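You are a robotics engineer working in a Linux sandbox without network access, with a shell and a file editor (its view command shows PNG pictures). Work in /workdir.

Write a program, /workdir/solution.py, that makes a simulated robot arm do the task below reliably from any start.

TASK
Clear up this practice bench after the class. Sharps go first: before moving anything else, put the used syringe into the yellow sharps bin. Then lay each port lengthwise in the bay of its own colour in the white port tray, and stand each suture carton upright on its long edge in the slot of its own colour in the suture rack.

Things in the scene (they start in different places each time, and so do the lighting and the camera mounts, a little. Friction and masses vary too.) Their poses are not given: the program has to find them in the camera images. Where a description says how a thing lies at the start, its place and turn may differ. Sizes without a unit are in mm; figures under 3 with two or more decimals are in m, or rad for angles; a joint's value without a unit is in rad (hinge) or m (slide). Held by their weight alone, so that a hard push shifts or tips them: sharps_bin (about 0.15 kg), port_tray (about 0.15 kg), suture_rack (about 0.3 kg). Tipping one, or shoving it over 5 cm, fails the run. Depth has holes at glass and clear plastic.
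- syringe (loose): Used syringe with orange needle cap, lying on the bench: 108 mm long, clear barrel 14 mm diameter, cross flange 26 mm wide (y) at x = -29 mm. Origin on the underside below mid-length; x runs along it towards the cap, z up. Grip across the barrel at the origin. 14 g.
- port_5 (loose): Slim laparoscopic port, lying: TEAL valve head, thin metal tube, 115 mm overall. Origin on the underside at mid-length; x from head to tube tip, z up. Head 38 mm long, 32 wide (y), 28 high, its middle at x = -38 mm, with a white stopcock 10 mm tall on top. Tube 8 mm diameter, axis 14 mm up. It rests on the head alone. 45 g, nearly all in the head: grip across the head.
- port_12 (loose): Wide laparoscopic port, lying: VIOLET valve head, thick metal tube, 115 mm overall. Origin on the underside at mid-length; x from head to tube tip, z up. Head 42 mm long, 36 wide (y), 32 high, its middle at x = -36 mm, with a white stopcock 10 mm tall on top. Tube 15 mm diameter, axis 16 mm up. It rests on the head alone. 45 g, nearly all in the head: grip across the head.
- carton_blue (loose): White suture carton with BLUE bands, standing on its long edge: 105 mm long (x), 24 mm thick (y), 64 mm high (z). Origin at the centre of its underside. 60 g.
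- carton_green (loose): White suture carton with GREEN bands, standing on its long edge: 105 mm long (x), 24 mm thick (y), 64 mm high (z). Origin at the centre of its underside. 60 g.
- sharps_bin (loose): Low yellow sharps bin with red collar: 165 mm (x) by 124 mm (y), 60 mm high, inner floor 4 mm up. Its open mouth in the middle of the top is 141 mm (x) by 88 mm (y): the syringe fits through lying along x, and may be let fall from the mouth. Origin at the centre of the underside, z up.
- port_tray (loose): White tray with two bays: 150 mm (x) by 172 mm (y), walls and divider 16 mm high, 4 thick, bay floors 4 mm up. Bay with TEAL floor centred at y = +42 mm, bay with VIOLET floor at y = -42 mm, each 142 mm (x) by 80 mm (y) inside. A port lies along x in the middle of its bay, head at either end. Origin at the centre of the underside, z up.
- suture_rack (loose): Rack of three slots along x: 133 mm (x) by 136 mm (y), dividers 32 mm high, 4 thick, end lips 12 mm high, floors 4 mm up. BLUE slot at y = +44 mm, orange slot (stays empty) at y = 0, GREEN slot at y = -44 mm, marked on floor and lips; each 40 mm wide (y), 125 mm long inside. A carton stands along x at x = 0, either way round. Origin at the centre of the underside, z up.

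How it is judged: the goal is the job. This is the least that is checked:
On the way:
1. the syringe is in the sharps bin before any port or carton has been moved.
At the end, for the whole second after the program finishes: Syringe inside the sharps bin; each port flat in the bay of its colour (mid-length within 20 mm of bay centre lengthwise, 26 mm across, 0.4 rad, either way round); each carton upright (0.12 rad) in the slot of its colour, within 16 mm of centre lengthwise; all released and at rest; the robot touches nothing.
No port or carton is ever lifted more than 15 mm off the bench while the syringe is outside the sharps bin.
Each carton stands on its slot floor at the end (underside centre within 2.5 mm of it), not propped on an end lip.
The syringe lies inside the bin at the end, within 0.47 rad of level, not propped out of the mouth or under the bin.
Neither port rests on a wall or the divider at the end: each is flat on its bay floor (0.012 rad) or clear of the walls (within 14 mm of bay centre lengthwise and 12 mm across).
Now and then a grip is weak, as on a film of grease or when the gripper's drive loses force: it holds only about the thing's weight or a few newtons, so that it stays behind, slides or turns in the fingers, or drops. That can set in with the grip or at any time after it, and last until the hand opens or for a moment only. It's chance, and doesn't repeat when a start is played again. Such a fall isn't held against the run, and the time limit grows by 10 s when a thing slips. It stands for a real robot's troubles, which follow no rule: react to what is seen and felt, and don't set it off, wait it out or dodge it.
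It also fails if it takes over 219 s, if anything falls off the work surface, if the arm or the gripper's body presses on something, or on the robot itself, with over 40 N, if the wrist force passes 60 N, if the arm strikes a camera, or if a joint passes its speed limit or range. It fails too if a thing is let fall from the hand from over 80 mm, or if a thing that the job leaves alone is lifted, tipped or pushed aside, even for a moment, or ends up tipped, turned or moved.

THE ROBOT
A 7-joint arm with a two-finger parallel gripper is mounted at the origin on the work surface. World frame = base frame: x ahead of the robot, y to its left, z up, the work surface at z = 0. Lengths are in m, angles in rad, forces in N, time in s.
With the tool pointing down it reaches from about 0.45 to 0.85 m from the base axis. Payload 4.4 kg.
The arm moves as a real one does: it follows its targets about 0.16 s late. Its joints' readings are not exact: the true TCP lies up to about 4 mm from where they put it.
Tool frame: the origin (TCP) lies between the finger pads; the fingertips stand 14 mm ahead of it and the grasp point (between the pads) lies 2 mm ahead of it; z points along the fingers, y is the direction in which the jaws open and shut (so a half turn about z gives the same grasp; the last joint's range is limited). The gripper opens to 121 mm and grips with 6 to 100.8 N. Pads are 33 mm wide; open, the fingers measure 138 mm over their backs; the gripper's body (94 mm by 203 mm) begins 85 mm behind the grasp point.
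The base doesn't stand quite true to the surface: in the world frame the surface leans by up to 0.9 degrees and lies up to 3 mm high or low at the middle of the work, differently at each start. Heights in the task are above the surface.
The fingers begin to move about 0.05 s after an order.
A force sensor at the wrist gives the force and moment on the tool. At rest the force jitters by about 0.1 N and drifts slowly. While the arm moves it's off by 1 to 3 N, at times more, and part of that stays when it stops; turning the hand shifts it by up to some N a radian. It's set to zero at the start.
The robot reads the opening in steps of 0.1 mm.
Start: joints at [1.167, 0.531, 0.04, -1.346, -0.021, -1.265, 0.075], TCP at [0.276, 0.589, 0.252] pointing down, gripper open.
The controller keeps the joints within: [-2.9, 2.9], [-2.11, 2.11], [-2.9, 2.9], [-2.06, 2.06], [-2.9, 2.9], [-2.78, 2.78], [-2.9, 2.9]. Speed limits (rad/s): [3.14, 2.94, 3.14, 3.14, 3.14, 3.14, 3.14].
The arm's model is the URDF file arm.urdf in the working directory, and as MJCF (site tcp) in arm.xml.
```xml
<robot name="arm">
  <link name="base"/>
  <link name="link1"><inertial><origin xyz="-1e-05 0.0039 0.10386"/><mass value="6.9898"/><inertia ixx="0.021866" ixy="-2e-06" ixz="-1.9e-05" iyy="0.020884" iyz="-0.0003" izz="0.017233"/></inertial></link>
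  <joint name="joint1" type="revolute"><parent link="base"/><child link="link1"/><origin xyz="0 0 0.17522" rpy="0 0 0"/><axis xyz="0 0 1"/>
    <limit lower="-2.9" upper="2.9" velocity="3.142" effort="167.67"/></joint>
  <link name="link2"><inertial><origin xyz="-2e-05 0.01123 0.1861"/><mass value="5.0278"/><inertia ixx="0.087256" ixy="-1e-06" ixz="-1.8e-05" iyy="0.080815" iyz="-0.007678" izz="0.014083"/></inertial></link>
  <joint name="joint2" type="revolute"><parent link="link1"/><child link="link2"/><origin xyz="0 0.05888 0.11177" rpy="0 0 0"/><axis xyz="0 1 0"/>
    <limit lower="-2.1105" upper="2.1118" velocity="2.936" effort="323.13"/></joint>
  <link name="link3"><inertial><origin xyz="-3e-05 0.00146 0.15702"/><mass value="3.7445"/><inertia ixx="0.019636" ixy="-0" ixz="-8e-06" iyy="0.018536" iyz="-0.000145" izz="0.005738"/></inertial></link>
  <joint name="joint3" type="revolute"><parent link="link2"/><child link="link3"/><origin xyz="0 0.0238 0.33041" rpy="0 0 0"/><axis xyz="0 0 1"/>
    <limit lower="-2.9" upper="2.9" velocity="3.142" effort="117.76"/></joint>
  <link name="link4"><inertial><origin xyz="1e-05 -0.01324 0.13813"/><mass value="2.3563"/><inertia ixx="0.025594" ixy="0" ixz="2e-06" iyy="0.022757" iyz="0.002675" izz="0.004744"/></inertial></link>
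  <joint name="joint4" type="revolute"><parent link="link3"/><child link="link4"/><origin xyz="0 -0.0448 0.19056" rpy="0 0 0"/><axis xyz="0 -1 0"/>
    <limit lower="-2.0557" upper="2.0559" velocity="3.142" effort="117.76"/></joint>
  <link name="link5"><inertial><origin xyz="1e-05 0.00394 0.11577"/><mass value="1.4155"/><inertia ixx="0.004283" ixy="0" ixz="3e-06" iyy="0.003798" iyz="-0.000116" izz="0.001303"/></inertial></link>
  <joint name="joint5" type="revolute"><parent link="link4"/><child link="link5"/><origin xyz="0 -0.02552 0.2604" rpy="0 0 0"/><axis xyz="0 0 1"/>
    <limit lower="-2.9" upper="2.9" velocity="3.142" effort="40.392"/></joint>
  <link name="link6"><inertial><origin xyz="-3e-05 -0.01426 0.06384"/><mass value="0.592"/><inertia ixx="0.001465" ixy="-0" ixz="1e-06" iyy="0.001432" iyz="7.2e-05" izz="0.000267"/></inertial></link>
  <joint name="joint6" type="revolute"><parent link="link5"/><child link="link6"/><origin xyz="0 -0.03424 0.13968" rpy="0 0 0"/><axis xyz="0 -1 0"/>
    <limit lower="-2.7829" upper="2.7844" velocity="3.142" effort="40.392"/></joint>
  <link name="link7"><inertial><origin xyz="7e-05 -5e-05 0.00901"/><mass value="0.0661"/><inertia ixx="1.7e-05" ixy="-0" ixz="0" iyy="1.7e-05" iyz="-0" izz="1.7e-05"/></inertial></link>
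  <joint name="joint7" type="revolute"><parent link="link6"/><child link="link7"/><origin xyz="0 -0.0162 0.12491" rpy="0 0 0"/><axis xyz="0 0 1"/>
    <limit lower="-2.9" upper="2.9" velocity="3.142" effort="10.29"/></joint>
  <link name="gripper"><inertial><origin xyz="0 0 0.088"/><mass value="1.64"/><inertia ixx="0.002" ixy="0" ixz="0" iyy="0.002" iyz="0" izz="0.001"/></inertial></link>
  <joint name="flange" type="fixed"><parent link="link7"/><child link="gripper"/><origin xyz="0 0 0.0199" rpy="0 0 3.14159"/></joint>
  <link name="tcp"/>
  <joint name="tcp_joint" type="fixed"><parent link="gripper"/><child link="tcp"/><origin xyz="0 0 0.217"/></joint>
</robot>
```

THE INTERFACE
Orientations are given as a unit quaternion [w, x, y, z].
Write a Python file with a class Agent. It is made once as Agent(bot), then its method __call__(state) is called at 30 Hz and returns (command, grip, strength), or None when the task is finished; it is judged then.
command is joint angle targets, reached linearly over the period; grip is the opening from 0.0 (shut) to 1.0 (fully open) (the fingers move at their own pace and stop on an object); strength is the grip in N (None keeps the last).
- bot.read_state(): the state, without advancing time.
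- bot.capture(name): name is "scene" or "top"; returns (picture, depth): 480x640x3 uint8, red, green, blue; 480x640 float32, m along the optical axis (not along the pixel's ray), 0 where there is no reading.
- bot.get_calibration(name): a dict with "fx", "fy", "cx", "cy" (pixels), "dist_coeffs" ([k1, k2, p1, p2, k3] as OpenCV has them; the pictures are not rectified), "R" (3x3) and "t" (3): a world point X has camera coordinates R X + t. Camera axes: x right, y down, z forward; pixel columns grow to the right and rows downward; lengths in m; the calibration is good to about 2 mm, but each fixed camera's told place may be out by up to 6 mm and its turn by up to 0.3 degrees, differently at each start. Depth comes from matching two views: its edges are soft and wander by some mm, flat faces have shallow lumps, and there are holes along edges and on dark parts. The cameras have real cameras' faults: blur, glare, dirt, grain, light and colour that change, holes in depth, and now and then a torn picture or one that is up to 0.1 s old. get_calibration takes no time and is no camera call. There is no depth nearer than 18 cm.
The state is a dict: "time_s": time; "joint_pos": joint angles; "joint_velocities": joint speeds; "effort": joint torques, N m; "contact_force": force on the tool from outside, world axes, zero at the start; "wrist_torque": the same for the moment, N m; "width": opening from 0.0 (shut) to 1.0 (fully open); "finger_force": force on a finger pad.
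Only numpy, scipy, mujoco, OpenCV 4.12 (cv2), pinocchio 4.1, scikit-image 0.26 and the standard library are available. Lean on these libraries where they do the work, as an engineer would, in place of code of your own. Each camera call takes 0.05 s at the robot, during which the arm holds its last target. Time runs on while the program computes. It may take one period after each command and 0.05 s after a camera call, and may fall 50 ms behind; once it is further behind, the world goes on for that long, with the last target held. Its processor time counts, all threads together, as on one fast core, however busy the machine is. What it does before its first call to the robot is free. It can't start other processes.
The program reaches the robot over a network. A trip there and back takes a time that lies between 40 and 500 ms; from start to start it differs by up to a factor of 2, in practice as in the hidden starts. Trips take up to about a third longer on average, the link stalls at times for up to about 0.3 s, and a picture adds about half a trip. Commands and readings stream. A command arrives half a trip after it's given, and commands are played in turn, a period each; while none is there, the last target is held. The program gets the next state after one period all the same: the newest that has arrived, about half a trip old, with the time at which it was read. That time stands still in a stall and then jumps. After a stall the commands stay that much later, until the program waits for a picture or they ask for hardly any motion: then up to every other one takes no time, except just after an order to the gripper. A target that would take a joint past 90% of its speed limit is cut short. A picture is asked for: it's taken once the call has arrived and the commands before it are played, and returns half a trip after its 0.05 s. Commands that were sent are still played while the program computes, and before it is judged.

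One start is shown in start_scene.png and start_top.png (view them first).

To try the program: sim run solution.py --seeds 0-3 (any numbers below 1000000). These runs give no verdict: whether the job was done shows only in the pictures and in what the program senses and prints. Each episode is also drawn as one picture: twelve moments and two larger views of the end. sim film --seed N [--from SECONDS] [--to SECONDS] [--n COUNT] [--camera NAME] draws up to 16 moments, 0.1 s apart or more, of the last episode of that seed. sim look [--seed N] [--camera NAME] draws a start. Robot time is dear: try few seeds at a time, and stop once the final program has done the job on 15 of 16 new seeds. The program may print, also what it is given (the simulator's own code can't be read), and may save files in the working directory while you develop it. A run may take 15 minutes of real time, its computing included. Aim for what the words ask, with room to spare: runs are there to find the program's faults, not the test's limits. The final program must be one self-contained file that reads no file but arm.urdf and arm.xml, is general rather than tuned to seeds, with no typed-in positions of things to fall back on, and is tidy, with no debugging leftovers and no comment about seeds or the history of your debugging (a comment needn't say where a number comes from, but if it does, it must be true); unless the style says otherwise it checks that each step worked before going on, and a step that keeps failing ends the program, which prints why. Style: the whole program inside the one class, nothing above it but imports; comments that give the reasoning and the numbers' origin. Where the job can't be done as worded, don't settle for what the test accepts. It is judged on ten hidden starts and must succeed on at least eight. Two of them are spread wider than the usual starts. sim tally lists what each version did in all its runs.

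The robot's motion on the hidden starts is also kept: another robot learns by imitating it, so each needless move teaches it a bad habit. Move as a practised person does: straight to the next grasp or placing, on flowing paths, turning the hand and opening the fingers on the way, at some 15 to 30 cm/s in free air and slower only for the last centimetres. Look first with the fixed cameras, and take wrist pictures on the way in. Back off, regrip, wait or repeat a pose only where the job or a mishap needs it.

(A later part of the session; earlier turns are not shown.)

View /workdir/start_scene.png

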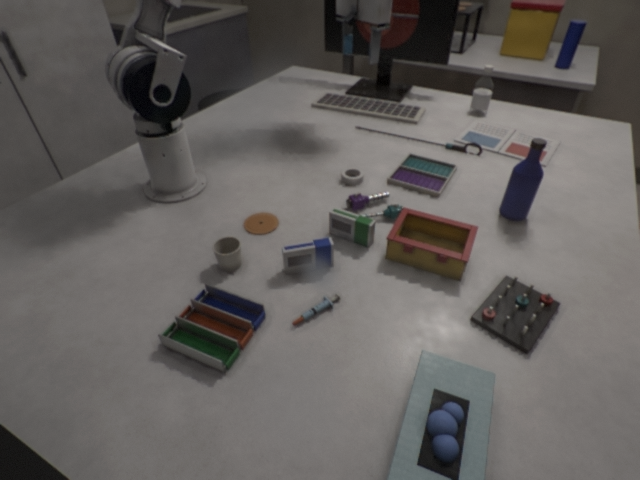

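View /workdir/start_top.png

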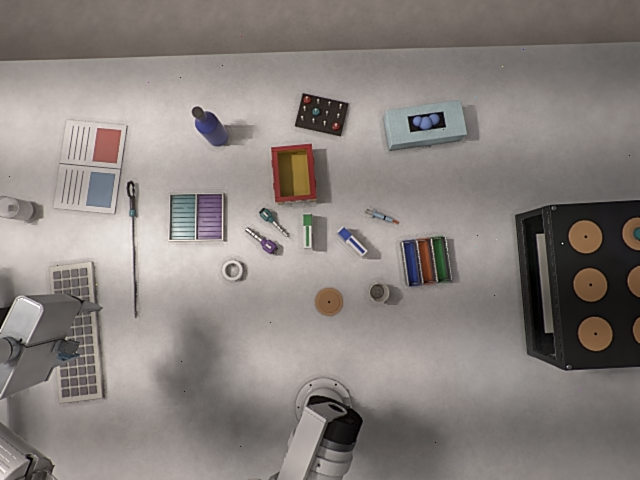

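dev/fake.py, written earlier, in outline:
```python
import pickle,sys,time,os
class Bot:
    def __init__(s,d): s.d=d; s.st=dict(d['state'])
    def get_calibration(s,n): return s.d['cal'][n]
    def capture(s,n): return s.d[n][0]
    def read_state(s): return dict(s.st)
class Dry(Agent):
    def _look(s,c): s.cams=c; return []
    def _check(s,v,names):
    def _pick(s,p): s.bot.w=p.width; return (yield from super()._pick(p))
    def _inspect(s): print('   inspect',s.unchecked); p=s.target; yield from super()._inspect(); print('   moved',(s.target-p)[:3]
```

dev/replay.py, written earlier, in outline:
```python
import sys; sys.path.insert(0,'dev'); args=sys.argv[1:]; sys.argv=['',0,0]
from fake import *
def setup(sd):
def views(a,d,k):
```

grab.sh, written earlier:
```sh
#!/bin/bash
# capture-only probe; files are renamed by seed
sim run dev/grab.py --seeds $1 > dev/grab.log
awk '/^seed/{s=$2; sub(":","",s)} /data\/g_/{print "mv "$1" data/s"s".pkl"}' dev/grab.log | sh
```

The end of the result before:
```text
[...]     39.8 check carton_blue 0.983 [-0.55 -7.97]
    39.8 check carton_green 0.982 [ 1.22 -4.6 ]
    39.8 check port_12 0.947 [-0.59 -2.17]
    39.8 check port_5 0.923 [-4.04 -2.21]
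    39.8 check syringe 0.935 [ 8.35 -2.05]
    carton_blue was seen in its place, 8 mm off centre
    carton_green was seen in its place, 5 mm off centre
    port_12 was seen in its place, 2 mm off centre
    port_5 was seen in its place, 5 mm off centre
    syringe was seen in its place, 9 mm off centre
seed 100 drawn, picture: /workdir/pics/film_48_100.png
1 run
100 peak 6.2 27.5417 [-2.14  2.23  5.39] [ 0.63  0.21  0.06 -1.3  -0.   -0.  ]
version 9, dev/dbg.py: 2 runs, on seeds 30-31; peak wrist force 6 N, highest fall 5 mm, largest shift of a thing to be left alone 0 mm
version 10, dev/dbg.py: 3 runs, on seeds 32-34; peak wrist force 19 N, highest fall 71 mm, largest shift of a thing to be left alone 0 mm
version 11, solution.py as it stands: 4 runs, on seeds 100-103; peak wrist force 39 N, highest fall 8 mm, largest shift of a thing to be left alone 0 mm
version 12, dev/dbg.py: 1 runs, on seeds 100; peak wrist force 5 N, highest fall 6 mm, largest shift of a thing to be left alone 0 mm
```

```bash
cd /workdir && cat > dev/t13.py <<'E'
import pickle,sys,numpy as np
np.set_printoptions(precision=2,suppress=True,linewidth=220)
for sd in sys.argv[1:]:
    d=pickle.load(open(f'data/r{sd}.pkl','rb')); print(sd)
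    for t,n in d['notes']:
        if n[0] in('hand','check'): print('  %.1f'%t,*[round(float(x),2) if isinstance(x,(float,np.floating)) else x for x in n])
    for s in d['shots']: print('  link',s['link']*1000)
E
python dev/t13.py 100; cat > dev/t14.py <<'E'
import sys; sys.path.insert(0,'dev'); sys.argv=['',0,0]
from fake import *
from fake import _Base
d=pickle.load(open('data/s103.pkl','rb'))
for k in range(3):
    b=Bot(dict(d,top=d['top'][k:],scene=d['scene'][k:])); a=_Base(b); a.note=lambda *x:0; a.state=b.st; a.joints=b.st['joint_pos']
    oc=a._candidates; of=a._fit
    def cand(name,rest,plan,c,s):
        r=oc(name,rest,plan,c,s)
        if name=='port_5': print([ (p[:2,3].round(2),round(a._heading(p),1)) for p in r], [ (p[:2,3].round(2),round(a._heading(p),1)) for p in oc(name,rest,plan,8,.5)])
        return r
    def fit(name,pose,views,*x,**kw):
        r=of(name,pose,views,*x,**kw)
        if name=='port_5': print('   ',len(views),r.pose[:2,3].round(3),round(a._heading(r.pose),2),round(r.score,2),round(r.explained),round(r.worth))
        return r
    a._candidates=cand; a._fit=fit; a._first_look()
cv2.imwrite('pics/v.png',np.hstack([cv2.resize(d['top'][0][0][80:320,100:420,::-1],None,fx=2,fy=2),d['scene'][0][0][...,::-1]]))
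E
python dev/t14.py
```

View /workdir/pics/v.png

```text
100
  0.8 hand top [266.24 583.25 409.33] 1.14 [-3.01  5.   -3.65] [1275.  255.  422.] [0.51 0.34 0.79]
  0.8 hand scene [268.22 580.19 411.03] 1.13 [-1.47  1.06  0.  ] [566. 261.   0.] [0.64 0.76 0.09]
  6.8 hand top [ 538.73 -109.47  202.09] -1.06 [ 0.    0.   -3.29] [  0.  20. 386.] [ 0.08 -0.04  1.  ]
  6.8 hand scene [ 538.95 -109.36  204.05] -1.06 [0.84 0.   0.43] [2860.   14.  721.] [ 0.87 -0.1   0.49]
  14.0 hand top [638.72 -91.9  208.41] -0.36 [-0.2   0.   -2.14] [140.  23. 382.] [ 0.2  -0.07  0.98]
  14.0 check syringe 0.83 [ 7.17 -1.09]
  21.3 hand top [558.69 212.03 179.35] -0.28 [0.   0.67 0.74] [ 19.  74. 354.] [0.03 0.19 0.98]
  27.0 hand top [638.96 217.92 179.45] -1.31 [1.77 0.29 0.27] [202.  89. 542.] [0.18 0.18 0.97]
  27.0 check port_12 0.96 [-0.1  -2.48]
  33.3 hand top [ 474.86 -222.58  208.37] 1.61 [ 0.    0.   -2.16] [  0.   8. 210.] [ 0.16 -0.06  0.99]
  33.3 check carton_green 0.98 [ 0.89 -4.37]
  33.3 check port_5 0.94 [-3.35 -2.82]
  39.8 hand top [474.64 468.41 308.23] 3.08 [ 0.   -2.09  1.13] [ 25. 285. 477.] [-0.02  0.45  0.89]
  39.8 hand scene [474.58 467.33 308.56] 3.08 [-1.12  0.12  1.1 ] [420. 453.  88.] [0.4  0.89 0.2 ]
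  39.8 check carton_blue 0.98 [-0.55 -7.97]
  39.8 check carton_green 0.98 [ 1.22 -4.6 ]
  39.8 check port_12 0.95 [-0.59 -2.17]
  39.8 check port_5 0.92 [-4.04 -2.21]
  39.8 check syringe 0.93 [ 8.35 -2.05]
  link [0. 0. 0. 0. 0. 0. 0. 0. 0. 0. 0. 0. 0. 0.]
  link [ 3.06  5.16 -0.54 -3.25  9.98 -2.44  2.76 -0.68 -1.03 -0.66  0.25 -0.24 -0.19  0.  ]
  link [ 2.91  5.75 -2.04 -2.73 10.12 -2.48  3.07 -0.6  -2.18 -0.91  1.02 -0.29 -0.    0.  ]
  link [ 2.72  5.7  -2.3  -2.66 10.44 -2.48  3.24 -0.54 -2.97 -0.78  1.3  -0.31 -0.03  0.  ]
  link [ 2.75  5.82 -2.16 -2.41 10.42 -2.47  3.15 -0.53 -2.87 -0.77  1.27 -0.31 -0.05  0.  ]
  link [ 2.77  5.85 -2.15 -2.34 10.39 -2.47  3.13 -0.53 -2.8  -0.77  1.25 -0.31 -0.05  0.  ]
  link [ 3.11  6.12 -2.61 -1.69  9.97 -2.45  3.19 -0.48 -2.61 -1.02  1.22 -0.3  -0.05  0.  ]
[(array([0.83, 0.14]), np.float64(2.8)), (array([0.89, 0.11]), np.float64(-0.5)), (array([0.84, 0.1 ]), np.float64(-2.3)), (array([0.85, 0.16]), np.float64(1.7))] [(array([0.83, 0.14]), np.float64(2.8)), (array([0.89, 0.11]), np.float64(-0.5)), (array([0.84, 0.1 ]), np.float64(-2.3)), (array([0.85, 0.16]), np.float64(1.7)), (array([0.89, 0.14]), np.float64(0.5)), (array([0.87, 0.09]), np.float64(-1.4)), (array([0.51, 0.27]), np.float64(-1.4)), (array([0.5 , 0.34]), np.float64(1.7))]
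    2 [0.828 0.138] 2.77 0.79 597 469
    2 [0.886 0.105] -0.7 0.77 620 480
    2 [0.842 0.098] -2.12 0.74 596 442
    2 [0.854 0.155] 1.75 0.82 543 443
    1 [0.885 0.103] -0.77 0.8 227 181
    1 [0.883 0.102] -0.81 0.78 429 334
    2 [0.884 0.102] -0.8 0.78 652 506
[(array([0.83, 0.14]), np.float64(2.6)), (array([0.84, 0.09]), np.float64(-2.1)), (array([0.89, 0.11]), np.float64(-0.5)), (array([0.51, 0.27]), np.float64(-1.4))] [(array([0.83, 0.14]), np.float64(2.6)), (array([0.84, 0.09]), np.float64(-2.1)), (array([0.89, 0.11]), np.float64(-0.5)), (array([0.51, 0.27]), np.float64(-1.4)), (array([0.89, 0.14]), np.float64(0.3)), (array([0.82, 0.11]), np.float64(-2.8)), (array([0.52, 0.34]), np.float64(1.0)), (array([0.86, 0.16]), np.float64(1.7))]
    2 [0.834 0.142] 2.62 0.78 615 482
    2 [0.846 0.096] -2.03 0.74 637 473
    2 [0.887 0.103] -0.74 0.78 707 552
    2 [0.515 0.275] -1.34 0.94 611 574
    1 [0.514 0.275] -1.35 0.87 240 209
    1 [0.516 0.275] -1.33 0.97 383 370
    2 [0.515 0.276] -1.34 0.94 615 579
[(array([0.83, 0.12]), np.float64(-3.0)), (array([0.84, 0.15]), np.float64(2.4)), (array([0.89, 0.11]), np.float64(-0.3)), (array([0.87, 0.09]), np.float64(-1.2))] [(array([0.83, 0.12]), np.float64(-3.0)), (array([0.84, 0.15]), np.float64(2.4)), (array([0.89, 0.11]), np.float64(-0.3)), (array([0.87, 0.09]), np.float64(-1.2)), (array([0.89, 0.14]), np.float64(0.5)), (array([0.84, 0.09]), np.float64(-2.1)), (array([0.51, 0.27]), np.float64(-1.4)), (array([0.52, 0.34]), np.float64(1.2))]
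    2 [0.827 0.12 ] -2.99 0.76 511 388
    2 [0.837 0.146] 2.42 0.78 523 409
    2 [0.887 0.111] -0.47 0.78 573 445
    2 [0.871 0.093] -1.22 0.79 623 494
    1 [0.871 0.094] -1.27 0.81 232 187
    1 [0.87  0.094] -1.23 0.79 397 315
    2 [0.871 0.094] -1.26 0.78 625 486
```

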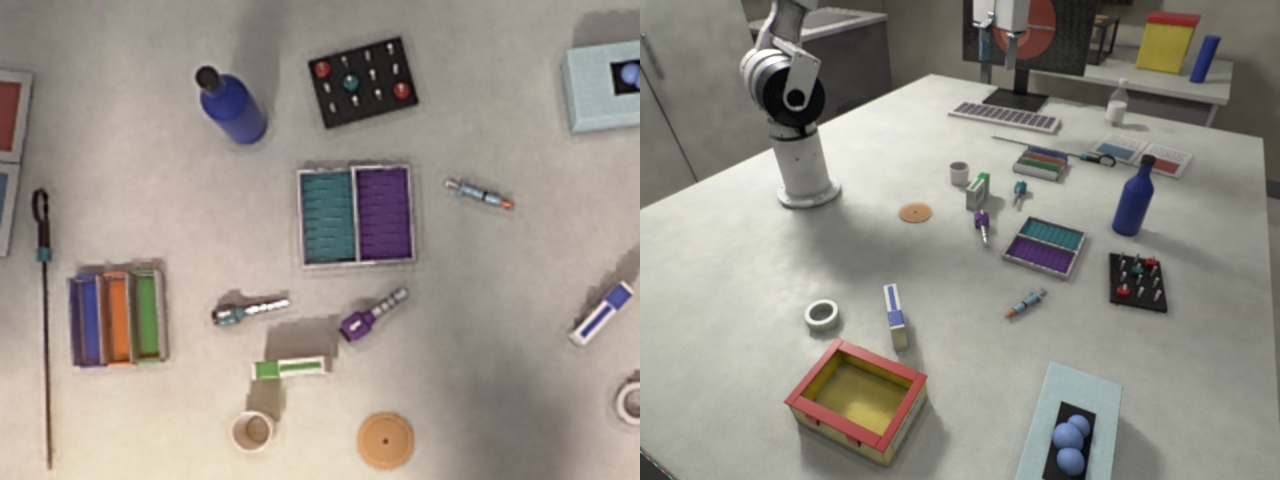

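```bash
cd /workdir && rm -f data/g_*; sh dev/grab.sh 200-219; ls data | wc -l; cat > dev/t15.py <<'E'
import pickle,glob,numpy as np
np.set_printoptions(precision=1,suppress=True,linewidth=220)
for f in sorted(glob.glob('/workdir/data/r*.pkl')):
    d=pickle.load(open(f,'rb'))
    try: p=d['shots'][1]['poses']
    except: continue
    c={}
    for t,n in d['notes']:
        if n[0]=='check' and n[1]!='syringe' and n[2]>.8: c.setdefault(n[1],[]).append(n[3])
    print(f[14:-4].ljust(5),'rack',(p['rack'][:2,3]*100).round(),*[np.mean(c[k],0) if k in c else '-' for k in('carton_blue','carton_green')],'  tray',(p['tray'][:2,3]*100).round(),*[np.mean(c[k],0) if k in c else '-' for k in('port_5','port_12')],' scale %.1f'%(d['link'][6]*1e3))
E
python dev/t15.py
```

```text
59
Traceback (most recent call last):
  File "/workdir/dev/t15.py", line 9, in <module>
    if n[0]=='check' and n[1]!='syringe' and n[2]>.8: c.setdefault(n[1],[]).append(n[3])
                                             ^^^^^^^
ValueError: The truth value of an array with more than one element is ambiguous. Use a.any() or a.all()
```

```bash
cd /workdir && sed -i "s/and n\[2\]>.8:/and np.ndim(n[2])==0 and n[2]>.8:/" dev/t15.py; python dev/t15.py; python - <<'E'
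import pickle
d=pickle.load(open('/workdir/data/r0.pkl','rb')); print([n for t,n in d['notes'] if n[0]=='check'][:3])
E
```

```text
r0    rack [65.  2.] - -   tray [46. 45.] - -  scale -2.4
r1    rack [67. -9.] - -   tray [ 48. -30.] - -  scale -0.3
r100  rack [47. 42.] [-0.6 -8. ] [ 1.1 -4.5]   tray [55.  7.] [-3.7 -2.5] [-0.3 -2.3]  scale 3.8
r14   rack [70. -9.] [0.3 0.6] [-0.   1.8]   tray [ 49. -47.] [-0.7  0.8] [0.2 1.5]  scale 1.4
r2    rack [ 65. -31.] - -   tray [56. 42.] - -  scale 1.8
r20   rack [52. 42.] - -   tray [ 49. -38.] - -  scale 6.7
r21   rack [51. 47.] - -   tray [69. 11.] - -  scale 2.0
r22   rack [46. 44.] - -   tray [ 68. -12.] - -  scale 6.6
r23   rack [ 50. -40.] - -   tray [45. 40.] - -  scale 2.1
r26   rack [68. -5.] [-0.6  1. ] [-2.4 -0.3]   tray [ 43. -28.] [0.3 0.6] [-0.8  0.9]  scale -3.1
r3    rack [65.  5.] - -   tray [ 45. -42.] - -  scale -3.7
r30   rack [49. 39.] [-1.1  0.6] [-0.3 -2.5]   tray [68. -3.] [-1.2 -1.7] [-0.6 -1.3]  scale -2.5
r31   rack [66.  3.] [-2.2 -0.8] -   tray [51. 42.] [ 0.4 -2.5] -  scale 3.8
r32   rack [46. 47.] [3.6 1.7] [1.2 0.5]   tray [ 51. -28.] [-3.6 -0.9] [-0.4 -0.1]  scale 4.2
r33   rack [55. -8.] [ 1.2 -1.1] [-0.2  0.3]   tray [44. 41.] - -  scale -1.8
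r34   rack [55. 41.] [ 1.1 -1.9] [-0.7 -0.7]   tray [ 50. -41.] [-1.8 -0.6] [ 0.2 -0.6]  scale 5.0
r4    rack [ 52. -36.] [-1.2 -0.7] [-1.4 -1. ]   tray [47. 45.] [ 0.8 -2. ] [ 3.  -0.6]  scale 1.7
r8    rack [53. 45.] [ 2.7 -2.9] [ 4.1 -1.9]   tray [ 49. -48.] [ 0.4 -1. ] [ 1.1 -2.1]  scale 1.8
r9    rack [69.  1.] [-0.4 -0.1] [-1.9 -1.7]   tray [60. 33.] [-0.7 -0.2] [ 1.6 -2.4]  scale 2.6
[('check', 'syringe', array([0.94598066, 0.93469693]), np.float64(1.0), array([-2.65109869e+00, -8.98343592e-01,  1.73472348e-15])), ('check', 'syringe', array([0.95920241, 0.90519907]), np.float64(1.0), array([-2.3610094 , -0.57007436,  0.        ])), ('check', 'port_12', array([0.68228069, 0.93646568]), np.float64(0.8608695652173913), array([-1.29950712, -2.04024215,  0.        ]))]
```

```bash
cd /workdir && cat > dev/t16.py <<'E'
import sys; sys.path.insert(0,'dev'); sd=sys.argv[1]
from replay import *
a,d=setup(sd); np.set_printoptions(precision=1)
first=dict(a.poses); ims=[]
for k in (0,len(d['shots'])-1):
    if k: V=views(a,d,k)
    else: V=[a._develop(next(c for c in a.cameras if c.name==x[0]),*x[1:]) for x in d['shots'][0]['shots']]
    for n in a.poses:
        r=[a._fit(n,a.poses[n],[v],blurs=(2,1.5,1,1,1)) for v in V]+[a._fit(n,a.poses[n],V,blurs=(2,1.5,1,1,1))]
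        print(k,n,a.poses[n][:2,3]*1000,[(((f.pose-a.poses[n])[:2,3]*1000).round(1).tolist(),round(f.score,2)) for f in r])
    for n in ('rack','carton_blue','carton_green') if k else ('rack',): ims.append(show(a,V,n,a.poses[n]))
for c in a.cameras: print(c.name,c.gain,(c.pose-c.told)[:3,3]*1000,c.pose[:3,3]*1000)
cv2.imwrite('pics/v.png',np.hstack(ims))
E
python dev/t16.py 100; rm -f data/g_*
```

View /workdir/pics/v.png

```text
/workdir/data/g_1799220360801852.pkl
0 bin [ 618.7 -289.1] [([0.2, -0.5], 0.98), ([-0.2, 0.2], 0.95), ([-0.0, 0.0], 0.96)]
0 tray [545.3  67.1] [([0.2, 0.1], 0.95), ([-0.4, -0.3], 0.95), ([-0.0, -0.1], 0.95)]
0 rack [472.1 424.4] [([-0.2, -0.0], 0.96), ([0.5, 0.9], 0.95), ([-0.0, 0.0], 0.96)]
0 syringe [ 540.2 -112.1] [([-0.3, -0.4], 0.85), ([0.6, -0.4], 0.93), ([0.2, -0.4], 0.91)]
0 port_5 [648.6 181.1] [([1.7, 0.0], 0.96), ([-1.1, 0.9], 0.96), ([-0.0, -0.1], 0.96)]
0 port_12 [524.  221.5] [([0.2, 0.6], 0.97), ([-0.3, -2.1], 0.96), ([0.1, -0.1], 0.96)]
0 carton_blue [ 474.8 -222.6] [([-0.1, 0.5], 0.98), ([0.2, -0.1], 0.99), ([-0.0, 0.0], 0.99)]
0 carton_green [638.6 -91.9] [([0.1, 0.1], 0.98), ([-0.2, -0.2], 0.98), ([-0.0, 0.0], 0.98)]
6 bin [ 618.7 -289.1] [([0.1, -0.8], 0.98), ([-0.2, 0.4], 0.95), ([-0.0, 0.1], 0.96)]
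6 tray [545.2  67.2] [([0.2, 0.5], 0.91), ([-0.7, 1.7], 0.92), ([-0.0, 0.7], 0.94)]
6 rack [472.  424.4] [([0.6, -0.3], 0.93), ([-0.9, -0.9], 0.92), ([0.0, -0.3], 0.93)]
6 syringe [ 611.8 -287.1] [([-1.1, 0.2], 0.87), ([-1.3, 1.6], 0.95), ([-1.0, 1.1], 0.93)]
6 carton_green [469.7 376.1] [([0.9, -0.2], 0.98), ([-0.5, -1.0], 0.98), ([0.3, -0.4], 0.98)]
6 port_12 [550.6  23. ] [([-0.5, 0.1], 0.96), ([-0.6, 1.2], 0.93), ([-0.5, 0.2], 0.95)]
6 port_5 [537.1 105.6] [([-1.4, -0.0], 0.95), ([-0.6, 2.0], 0.87), ([-0.6, 0.5], 0.92)]
6 carton_blue [474.9 468.3] [([-0.1, -2.2], 0.9), ([-1.2, -8.0], 0.98), ([-1.5, -5.7], 0.97)]
top 1.0 [-13.8  -4.6  -3.2] [ 425.8  -47.1 1188.6]
scene 0.9940088574671215 [-10.5  -5.7  -4.3] [ 858.4 -607.7  577.3]
```

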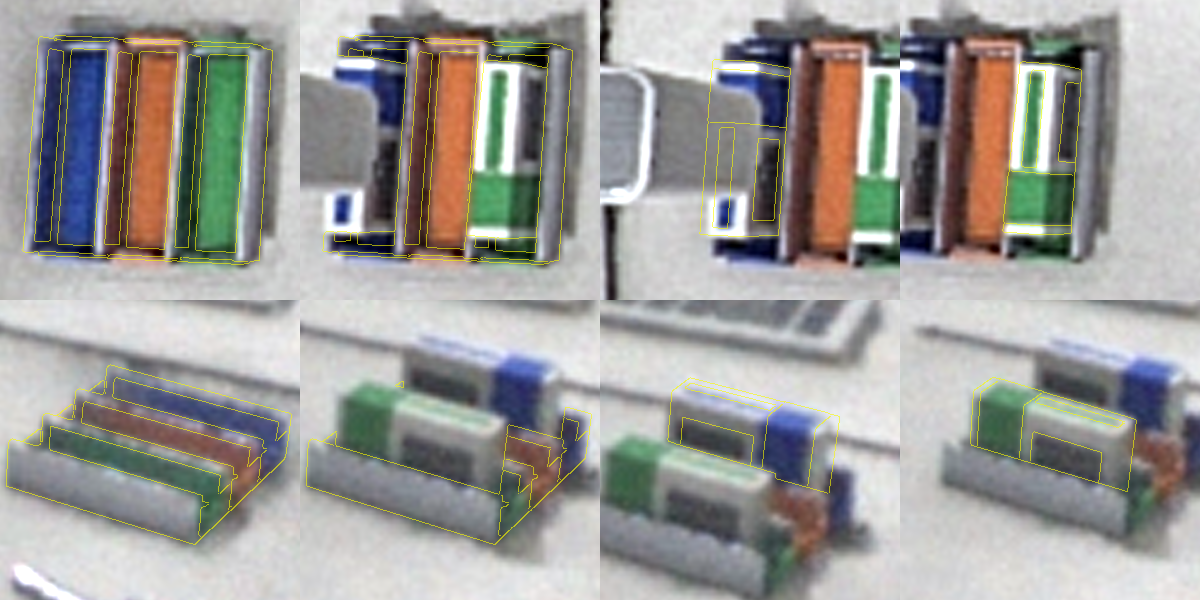

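```bash
cd /workdir && cat > dev/t17.py <<'E'
import sys; sys.path.insert(0,'dev'); sys.argv=['',0,0]
from fake import *
from fake import _Base
import glob
from multiprocessing import Pool
def run(job):
    sd,k=job; d=pickle.load(open(f'data/s{sd}.pkl','rb'))
    b=Bot(dict(d,top=d['top'][k:],scene=d['scene'][k:])); a=_Base(b); a.note=lambda *x:0; a.state=b.st; a.joints=b.st['joint_pos']
    a.cameras=[a._make_camera(n) for n in a.CAMERAS]; shots=a._capture(a.cameras)
    for c,_,dp,_ in shots: a._level(c,dp)
    V=[a._develop(*s) for s in shots]; plan=a._plan_view(V[0],a._view_features(V[0])); out={}
    for names,used,bl in((a.HOLDERS,V[:1],(4,3,2,1.5,1)),(a.ITEMS,V,(1.5,1,1))):
        for n in names:
            F=[a._fit(n,p,used) for p in a._candidates(n,np.eye(4),plan,14 if n in a.ITEMS else 5,.45)]
            out[n]=[(f.pose[0,3],f.pose[1,3],a._heading(f.pose),f.score,f.explained) for f in F]
            a.poses[n]=a._fit(n,max(F,key=lambda f:f.score).pose,V[:1],blurs=(1,1)).pose
        a._register(V[1],bl)
    return sd,k,out
if __name__=='__main__':
    jobs=[(int(f[6:-4]),k) for f in sorted(glob.glob('data/s*.pkl')) for k in range(3)]
    pickle.dump(Pool(4).map(run,jobs),open('data/stats.pk','wb'))
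E
nproc; time python dev/t17.py; cat > dev/t18.py <<'E'
import pickle,numpy as np
R=pickle.load(open('data/stats.pk','rb'))
for n in R[0][2]:
    rows=[]
    for sd,k,o in R:
        F=np.array(o[n]); i=F[:,3].argmax(); b=F[i]
        same=(np.hypot(*(F[:,:2]-b[:2]).T)<.008)&(np.cos(F[:,2]-b[2])>.97)
        far=np.hypot(*(F[:,:2]-b[:2]).T)>.06; near=~far&~same
        rows.append((sd,k,b[3],np.argmax(same),F[far,3].max(initial=0),F[near,3].max(initial=0),(F[far,3]*F[far,4]).max(initial=0)/(b[3]*b[4]),(F[near,3]*F[near,4]).max(initial=0)/(b[3]*b[4]),np.hypot(*b[:2])))
    r=np.array(rows); np.set_printoptions(precision=2,suppress=True,linewidth=200)
    print(n,'true min',np.sort(r[:,2])[:4],'rank max',np.sort(r[:,3])[-5:],'far',np.sort(r[:,4])[-4:],'near',np.sort(r[:,5])[-3:],'worth far',np.sort(r[:,6])[-3:],'near',np.sort(r[:,7])[-3:],'r',r[:,8].max().round(2))
    print(r[(r[:,2]-r[:,4]<.12)|(r[:,3]>2)]) if ((r[:,2]-r[:,4]<.12)|(r[:,3]>2)).any() else 0
E
python dev/t18.py
```

```text
4
bin true min [0.96 0.96 0.96 0.96] rank max [0. 0. 0. 0. 0.] far [0. 0. 0. 0.] near [0.98 0.98 0.98] worth far [0. 0. 0.] near [1. 1. 1.] r 0.72
tray true min [0.9  0.91 0.92 0.92] rank max [0. 0. 0. 0. 0.] far [0.   0.66 0.67 0.69] near [0.88 0.88 0.9 ] worth far [0.05 0.06 0.06] near [0.74 0.74 0.76] r 0.72
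rack true min [0.9  0.9  0.91 0.91] rank max [0. 0. 0. 0. 0.] far [0. 0. 0. 0.] near [0.92 0.92 0.93] worth far [0. 0. 0.] near [0.86 0.86 0.87] r 0.72
syringe true min [0.5  0.58 0.58 0.59] rank max [5. 6. 7. 7. 8.] far [0.65 0.65 0.65 0.66] near [0.77 0.77 0.77] worth far [3.57 3.78 4.41] near [0.64 0.64 0.66] r 0.89
[[206.     0.     0.5    0.     0.39   0.31  -0.     0.28   0.47]
 [206.     1.     0.58   7.     0.49   0.     0.98   0.     0.88]
 [206.     2.     0.61   8.     0.5    0.59   0.54   0.51   0.89]
 [207.     0.     0.59   6.     0.47   0.56   0.5    0.64   0.86]
 [207.     1.     0.58   7.     0.5    0.56   0.58   0.64   0.86]
 [207.     2.     0.59   5.     0.57   0.57   0.59   0.66   0.86]]
port_5 true min [0.84 0.85 0.86 0.9 ] rank max [4. 5. 5. 6. 6.] far [0.93 0.94 0.94 0.94] near [0.91 0.92 0.92] worth far [1.55 1.57 1.69] near [1.06 1.09 1.25] r 0.9
[[  0.     0.     0.98   0.     0.91   0.91   0.82   0.68   0.51]
 [  0.     1.     0.98   0.     0.93   0.91   0.93   0.67   0.51]
 [  0.     2.     0.98   0.     0.92   0.91   0.87   0.68   0.51]
 [  1.     0.     0.97   0.     0.89   0.86   0.63   0.54   0.68]
 [  1.     1.     0.97   0.     0.9    0.88   0.67   0.59   0.68]
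 [  1.     2.     0.97   0.     0.89   0.88   0.63   0.57   0.68]
 [ 10.     0.     0.97   0.     0.91   0.88   0.68   0.58   0.48]
 [ 10.     1.     0.96   0.     0.9    0.86   0.69   0.58   0.48]
 [ 10.     2.     0.97   0.     0.91   0.88   0.69   0.61   0.48]
 [103.     0.     0.93   6.     0.9    0.     0.96   0.     0.58]
 [103.     1.     0.94   3.     0.9    0.85   0.97   0.57   0.58]
 [103.     2.     0.94   6.     0.9    0.87   0.84   0.6    0.58]
 [ 11.     0.     0.96   0.     0.89   0.87   0.67   0.59   0.44]
 [ 11.     1.     0.95   0.     0.9    0.86   0.74   0.71   0.44]
 [ 11.     2.     0.96   0.     0.9    0.     0.71   0.     0.44]
 [ 12.     0.     0.96   0.     0.92   0.9    0.8    0.72   0.66]
 [ 12.     1.     0.97   0.     0.93   0.92   0.8    0.77   0.66]
 [ 12.     2.     0.97   0.     0.93   0.89   0.81   0.67   0.66]
 [ 13.     0.     0.93   0.     0.9    0.85   0.72   0.55   0.44]
 [ 13.     1.     0.94   0.     0.89   0.88   0.68   0.64   0.44]
 [ 13.     2.     0.94   0.     0.91   0.87   0.73   0.6    0.44]
 [ 14.     0.     0.97   0.     0.89   0.87   0.67   0.57   0.44]
 [ 14.     1.     0.97   0.     0.9    0.     0.68   0.     0.44]
 [ 14.     2.     0.97   0.     0.91   0.89   0.73   0.66   0.44]
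 [ 15.     0.     0.91   0.     0.87   0.81   0.88   0.65   0.58]
 [ 15.     1.     0.91   0.     0.89   0.84   0.93   0.73   0.58]
 [ 15.     2.     0.92   0.     0.83   0.76   0.8    0.43   0.58]
 [  2.     0.     0.94   0.     0.9    0.87   0.77   0.63   0.43]
 [  2.     1.     0.95   0.     0.9    0.86   0.88   0.58   0.43]
 [  2.     2.     0.94   0.     0.9    0.87   0.78   0.63   0.43]
 [200.     0.     0.96   0.     0.92   0.88   0.82   0.62   0.62]
 [200.     1.     0.96   0.     0.9    0.87   0.77   0.6    0.62]
 [200.     2.     0.96   0.     0.9    0.87   0.75   0.58   0.62]
 [202.     0.     0.97   0.     0.91   0.86   0.73   0.56   0.69]
 [202.     1.     0.97   0.     0.92   0.87   0.73   0.57   0.69]
 [202.     2.     0.97   0.     0.91   0.89   0.7    0.63   0.69]
 [203.     0.     0.96   0.     0.93   0.87   0.81   0.6    0.71]
 [203.     1.     0.96   0.     0.9    0.85   0.78   0.53   0.71]
 [203.     2.     0.96   0.     0.92   0.85   0.85   0.54   0.71]
 [204.     0.     0.92   0.     0.89   0.9    1.23   0.91   0.49]
 [204.     1.     0.92   0.     0.9    0.     1.17   0.     0.49]
 [204.     2.     0.9    3.     0.84   0.9    0.93   1.25   0.49]
 [205.     0.     0.86   5.     0.85   0.82   1.57   1.06   0.9 ]
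 [205.     1.     0.84   5.     0.83   0.81   1.55   1.09   0.9 ]
 [205.     2.     0.85   4.     0.84   0.81   1.69   1.     0.9 ]
 [206.     0.     0.96   0.     0.93   0.89   0.83   0.66   0.62]
 [206.     1.     0.96   0.     0.94   0.89   0.86   0.65   0.62]
 [206.     2.     0.97   0.     0.93   0.     0.81   0.     0.62]
 [207.     0.     0.97   0.     0.9    0.91   0.71   0.69   0.5 ]
 [207.     1.     0.96   0.     0.9    0.89   0.7    0.66   0.5 ]
 [207.     2.     0.96   0.     0.9    0.9    0.71   0.68   0.5 ]
 [208.     0.     0.95   0.     0.89   0.86   0.83   0.58   0.43]
 [208.     1.     0.94   0.     0.88   0.86   0.94   0.72   0.43]
 [208.     2.     0.95   0.     0.9    0.87   0.9    0.66   0.42]
 [209.     0.     0.97   0.     0.87   0.89   0.71   0.61   0.58]
 [209.     1.     0.97   0.     0.9    0.89   0.75   0.63   0.58]
 [209.     2.     0.97   0.     0.89   0.89   0.72   0.63   0.58]
 [210.     0.     0.92   0.     0.86   0.86   0.59   0.57   0.59]
 [210.     1.     0.93   0.     0.89   0.86   0.69   0.6    0.6 ]
 [210.     2.     0.93   0.     0.89   0.88   0.69   0.64   0.59]
 [211.     0.     0.97   0.     0.9    0.89   0.68   0.61   0.6 ]
 [211.     1.     0.97   0.     0.89   0.89   0.7    0.65   0.6 ]
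 [211.     2.     0.96   0.     0.91   0.89   0.75   0.63   0.6 ]
 [212.     0.     0.95   0.     0.89   0.87   0.67   0.58   0.49]
 [212.     1.     0.96   0.     0.89   0.86   0.68   0.54   0.49]
 [212.     2.     0.96   0.     0.89   0.87   0.69   0.58   0.49]
 [213.     0.     0.96   0.     0.87   0.82   0.59   0.4    0.66]
 [213.     1.     0.96   0.     0.89   0.     0.63   0.     0.66]
 [213.     2.     0.96   0.     0.89   0.     0.65   0.     0.66]
 [214.     0.     0.96   0.     0.91   0.87   0.76   0.6    0.59]
 [214.     1.     0.96   0.     0.89   0.86   0.69   0.58   0.59]
 [214.     2.     0.96   0.     0.92   0.86   0.81   0.63   0.59]
 [215.     0.     0.97   0.     0.92   0.     0.75   0.     0.43]
 [215.     1.     0.97   0.     0.92   0.     0.76   0.     0.43]
 [215.     2.     0.97   0.     0.94   0.89   0.8    0.64   0.42]
 [216.     0.     0.96   0.     0.91   0.9    0.74   0.72   0.54]
 [216.     1.     0.96   0.     0.91   0.9    0.77   0.7    0.54]
 [216.     2.     0.96   0.     0.92   0.83   0.8    0.63   0.54]
 [217.     0.     0.97   0.     0.91   0.9    0.74   0.67   0.69]
 [217.     1.     0.97   0.     0.91   0.87   0.7    0.58   0.69]
 [217.     2.     0.97   0.     0.91   0.87   0.73   0.59   0.69]
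 [218.     0.     0.95   0.     0.9    0.55   0.7    0.42   0.63]
 [218.     1.     0.96   0.     0.89   0.57   0.68   0.45   0.63]
 [218.     2.     0.96   0.     0.89   0.56   0.69   0.44   0.63]
 [219.     0.     0.98   0.     0.94   0.89   0.79   0.62   0.46]
 [219.     1.     0.97   0.     0.93   0.86   0.79   0.55   0.46]
 [219.     2.     0.97   0.     0.93   0.87   0.76   0.58   0.46]
 [  3.     1.     0.94   0.     0.89   0.     1.08   0.     0.6 ]
 [  4.     0.     0.95   0.     0.89   0.86   0.68   0.58   0.54]
 [  4.     1.     0.96   0.     0.89   0.86   0.67   0.58   0.54]
 [  4.     2.     0.95   0.     0.89   0.87   0.7    0.61   0.54]
 [  5.     0.     0.97   0.     0.9    0.88   0.7    0.6    0.56]
 [  5.     1.     0.97   0.     0.92   0.91   0.75   0.72   0.56]
 [  5.     2.     0.97   0.     0.92   0.92   0.79   0.77   0.56]
 [  6.     0.     0.97   0.     0.9    0.88   0.68   0.58   0.7 ]
 [  6.     1.     0.95   0.     0.9    0.89   0.79   0.7    0.7 ]
 [  6.     2.     0.97   0.     0.9    0.88   0.68   0.59   0.7 ]
 [  7.     0.     0.96   0.     0.93   0.88   0.84   0.67   0.6 ]
 [  7.     1.     0.96   0.     0.92   0.     0.8    0.     0.6 ]
 [  7.     2.     0.96   0.     0.91   0.9    0.78   0.7    0.6 ]
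 [  8.     0.     0.97   0.     0.92   0.89   0.76   0.64   0.55]
 [  8.     1.     0.97   0.     0.93   0.89   0.79   0.64   0.55]
 [  8.     2.     0.96   0.     0.91   0.87   0.74   0.59   0.55]
 [  9.     0.     0.96   0.     0.9    0.84   0.74   0.54   0.54]
 [  9.     1.     0.96   0.     0.9    0.87   0.73   0.58   0.54]
 [  9.     2.     0.96   0.     0.89   0.88   0.8    0.62   0.54]]
port_12 true min [0.93 0.93 0.93 0.94] rank max [0. 0. 0. 0. 0.] far [0.91 0.91 0.91 0.91] near [0.89 0.9  0.9 ] worth far [0.7  0.71 0.72] near [0.73 0.74 0.75] r 0.71
[[  0.     2.     0.98   0.     0.88   0.84   0.58   0.42   0.54]
 [  1.     0.     0.98   0.     0.86   0.84   0.51   0.4    0.45]
 [  1.     1.     0.98   0.     0.88   0.83   0.55   0.41   0.45]
 [  1.     2.     0.98   0.     0.87   0.85   0.52   0.42   0.45]
 [103.     0.     0.97   0.     0.9    0.86   0.68   0.52   0.52]
 [103.     1.     0.97   0.     0.89   0.84   0.66   0.44   0.51]
 [103.     2.     0.96   0.     0.89   0.86   0.69   0.53   0.51]
 [ 11.     0.     0.96   0.     0.88   0.84   0.6    0.46   0.55]
 [ 11.     1.     0.96   0.     0.88   0.84   0.59   0.48   0.55]
 [ 11.     2.     0.97   0.     0.89   0.81   0.61   0.37   0.55]
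 [ 12.     0.     0.98   0.     0.89   0.86   0.61   0.49   0.69]
 [ 12.     1.     0.98   0.     0.88   0.86   0.58   0.48   0.69]
 [ 12.     2.     0.98   0.     0.88   0.84   0.56   0.43   0.69]
 [ 13.     0.     0.98   0.     0.89   0.86   0.61   0.48   0.56]
 [ 13.     2.     0.97   0.     0.89   0.86   0.58   0.5    0.56]
 [ 14.     0.     0.97   0.     0.89   0.85   0.6    0.5    0.63]
 [ 14.     1.     0.97   0.     0.88   0.84   0.57   0.43   0.63]
 [ 14.     2.     0.97   0.     0.9    0.89   0.65   0.59   0.63]
 [ 15.     0.     0.96   0.     0.88   0.85   0.58   0.5    0.52]
 [ 15.     1.     0.96   0.     0.88   0.85   0.58   0.46   0.52]
 [ 15.     2.     0.97   0.     0.88   0.86   0.58   0.5    0.51]
 [  2.     0.     0.97   0.     0.89   0.88   0.59   0.57   0.6 ]
 [  2.     1.     0.97   0.     0.89   0.84   0.63   0.44   0.6 ]
 [  2.     2.     0.97   0.     0.9    0.84   0.66   0.46   0.6 ]
 [200.     0.     0.98   0.     0.88   0.84   0.57   0.45   0.54]
 [200.     1.     0.98   0.     0.87   0.86   0.65   0.49   0.54]
 [200.     2.     0.98   0.     0.88   0.87   0.57   0.63   0.54]
 [201.     0.     0.97   0.     0.89   0.87   0.63   0.53   0.48]
 [201.     1.     0.97   0.     0.89   0.88   0.63   0.55   0.48]
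 [201.     2.     0.97   0.     0.89   0.85   0.62   0.48   0.48]
 [202.     0.     0.97   0.     0.89   0.88   0.62   0.56   0.63]
 [202.     1.     0.97   0.     0.87   0.87   0.57   0.54   0.63]
 [202.     2.     0.97   0.     0.88   0.88   0.6    0.57   0.63]
 [204.     1.     0.97   0.     0.89   0.87   0.61   0.51   0.63]
 [204.     2.     0.97   0.     0.87   0.86   0.54   0.49   0.63]
 [205.     0.     0.97   0.     0.9    0.87   0.68   0.54   0.48]
 [205.     1.     0.98   0.     0.9    0.88   0.65   0.54   0.48]
 [205.     2.     0.98   0.     0.9    0.87   0.68   0.54   0.48]
 [207.     0.     0.97   0.     0.91   0.87   0.67   0.51   0.5 ]
 [207.     1.     0.97   0.     0.91   0.86   0.68   0.49   0.5 ]
 [207.     2.     0.97   0.     0.91   0.87   0.68   0.53   0.5 ]
 [208.     0.     0.96   0.     0.88   0.86   0.59   0.5    0.55]
 [208.     1.     0.96   0.     0.89   0.86   0.6    0.51   0.55]
 [208.     2.     0.96   0.     0.88   0.86   0.57   0.48   0.55]
 [209.     0.     0.98   0.     0.89   0.87   0.7    0.53   0.69]
 [209.     1.     0.98   0.     0.9    0.83   0.64   0.43   0.69]
 [209.     2.     0.98   0.     0.89   0.85   0.7    0.47   0.69]
 [210.     0.     0.94   0.     0.87   0.85   0.61   0.53   0.71]
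 [210.     1.     0.93   0.     0.86   0.85   0.6    0.53   0.71]
 [210.     2.     0.94   0.     0.86   0.85   0.6    0.54   0.71]
 [211.     0.     0.97   0.     0.9    0.83   0.64   0.44   0.51]
 [211.     1.     0.96   0.     0.89   0.84   0.64   0.46   0.51]
 [211.     2.     0.97   0.     0.9    0.83   0.64   0.44   0.51]
 [212.     0.     0.97   0.     0.9    0.86   0.65   0.52   0.47]
 [212.     1.     0.97   0.     0.89   0.86   0.6    0.49   0.47]
 [214.     0.     0.97   0.     0.91   0.88   0.64   0.56   0.65]
 [214.     1.     0.97   0.     0.91   0.89   0.66   0.58   0.65]
 [214.     2.     0.97   0.     0.9    0.89   0.63   0.57   0.65]
 [215.     0.     0.97   0.     0.88   0.86   0.56   0.51   0.6 ]
 [215.     1.     0.97   0.     0.88   0.85   0.57   0.47   0.6 ]
 [215.     2.     0.96   0.     0.88   0.86   0.55   0.46   0.6 ]
 [216.     0.     0.97   0.     0.88   0.87   0.61   0.55   0.47]
 [216.     1.     0.97   0.     0.89   0.87   0.62   0.54   0.47]
 [218.     0.     0.95   0.     0.88   0.82   0.63   0.41   0.53]
 [218.     1.     0.95   0.     0.88   0.82   0.62   0.45   0.53]
 [218.     2.     0.96   0.     0.88   0.84   0.63   0.46   0.53]
 [219.     0.     0.98   0.     0.9    0.87   0.62   0.51   0.53]
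 [219.     1.     0.98   0.     0.88   0.85   0.58   0.47   0.53]
 [219.     2.     0.98   0.     0.9    0.86   0.61   0.5    0.53]
 [  3.     0.     0.96   0.     0.88   0.84   0.62   0.47   0.6 ]
 [  3.     2.     0.96   0.     0.88   0.83   0.61   0.44   0.6 ]
 [  4.     2.     0.95   0.     0.87   0.84   0.61   0.54   0.49]
 [  5.     1.     0.97   0.     0.88   0.86   0.63   0.51   0.47]
 [  5.     2.     0.97   0.     0.87   0.85   0.62   0.48   0.47]
 [  6.     0.     0.97   0.     0.87   0.86   0.55   0.49   0.57]
 [  6.     1.     0.97   0.     0.87   0.86   0.55   0.47   0.57]
 [  6.     2.     0.97   0.     0.87   0.86   0.54   0.47   0.57]
 [  7.     1.     0.98   0.     0.9    0.86   0.61   0.55   0.43]
 [  8.     0.     0.97   0.     0.9    0.84   0.69   0.45   0.46]
 [  8.     1.     0.96   0.     0.89   0.84   0.69   0.47   0.46]
 [  8.     2.     0.97   0.     0.9    0.84   0.69   0.49   0.46]
 [  9.     0.     0.96   0.     0.89   0.85   0.65   0.52   0.51]
 [  9.     1.     0.96   0.     0.89   0.85   0.66   0.5    0.51]]
carton_blue true min [0.93 0.93 0.93 0.96] rank max [0. 0. 0. 0. 0.] far [0.84 0.84 0.84 0.85] near [0.91 0.91 0.92] worth far [2.6 2.6 2.7] near [0.78 0.78 0.79] r 0.72
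[[9.   2.   0.93 0.   0.81 0.76 1.83 0.58 0.49]]
carton_green true min [0.95 0.95 0.95 0.96] rank max [0. 0. 0. 0. 0.] far [0.76 0.76 0.77 0.77] near [0.91 0.91 0.91] worth far [2.16 2.29 2.3 ] near [0.83 0.83 0.83] r 0.67

real	0m58.252s
user	3m34.492s
sys	0m11.539s
```

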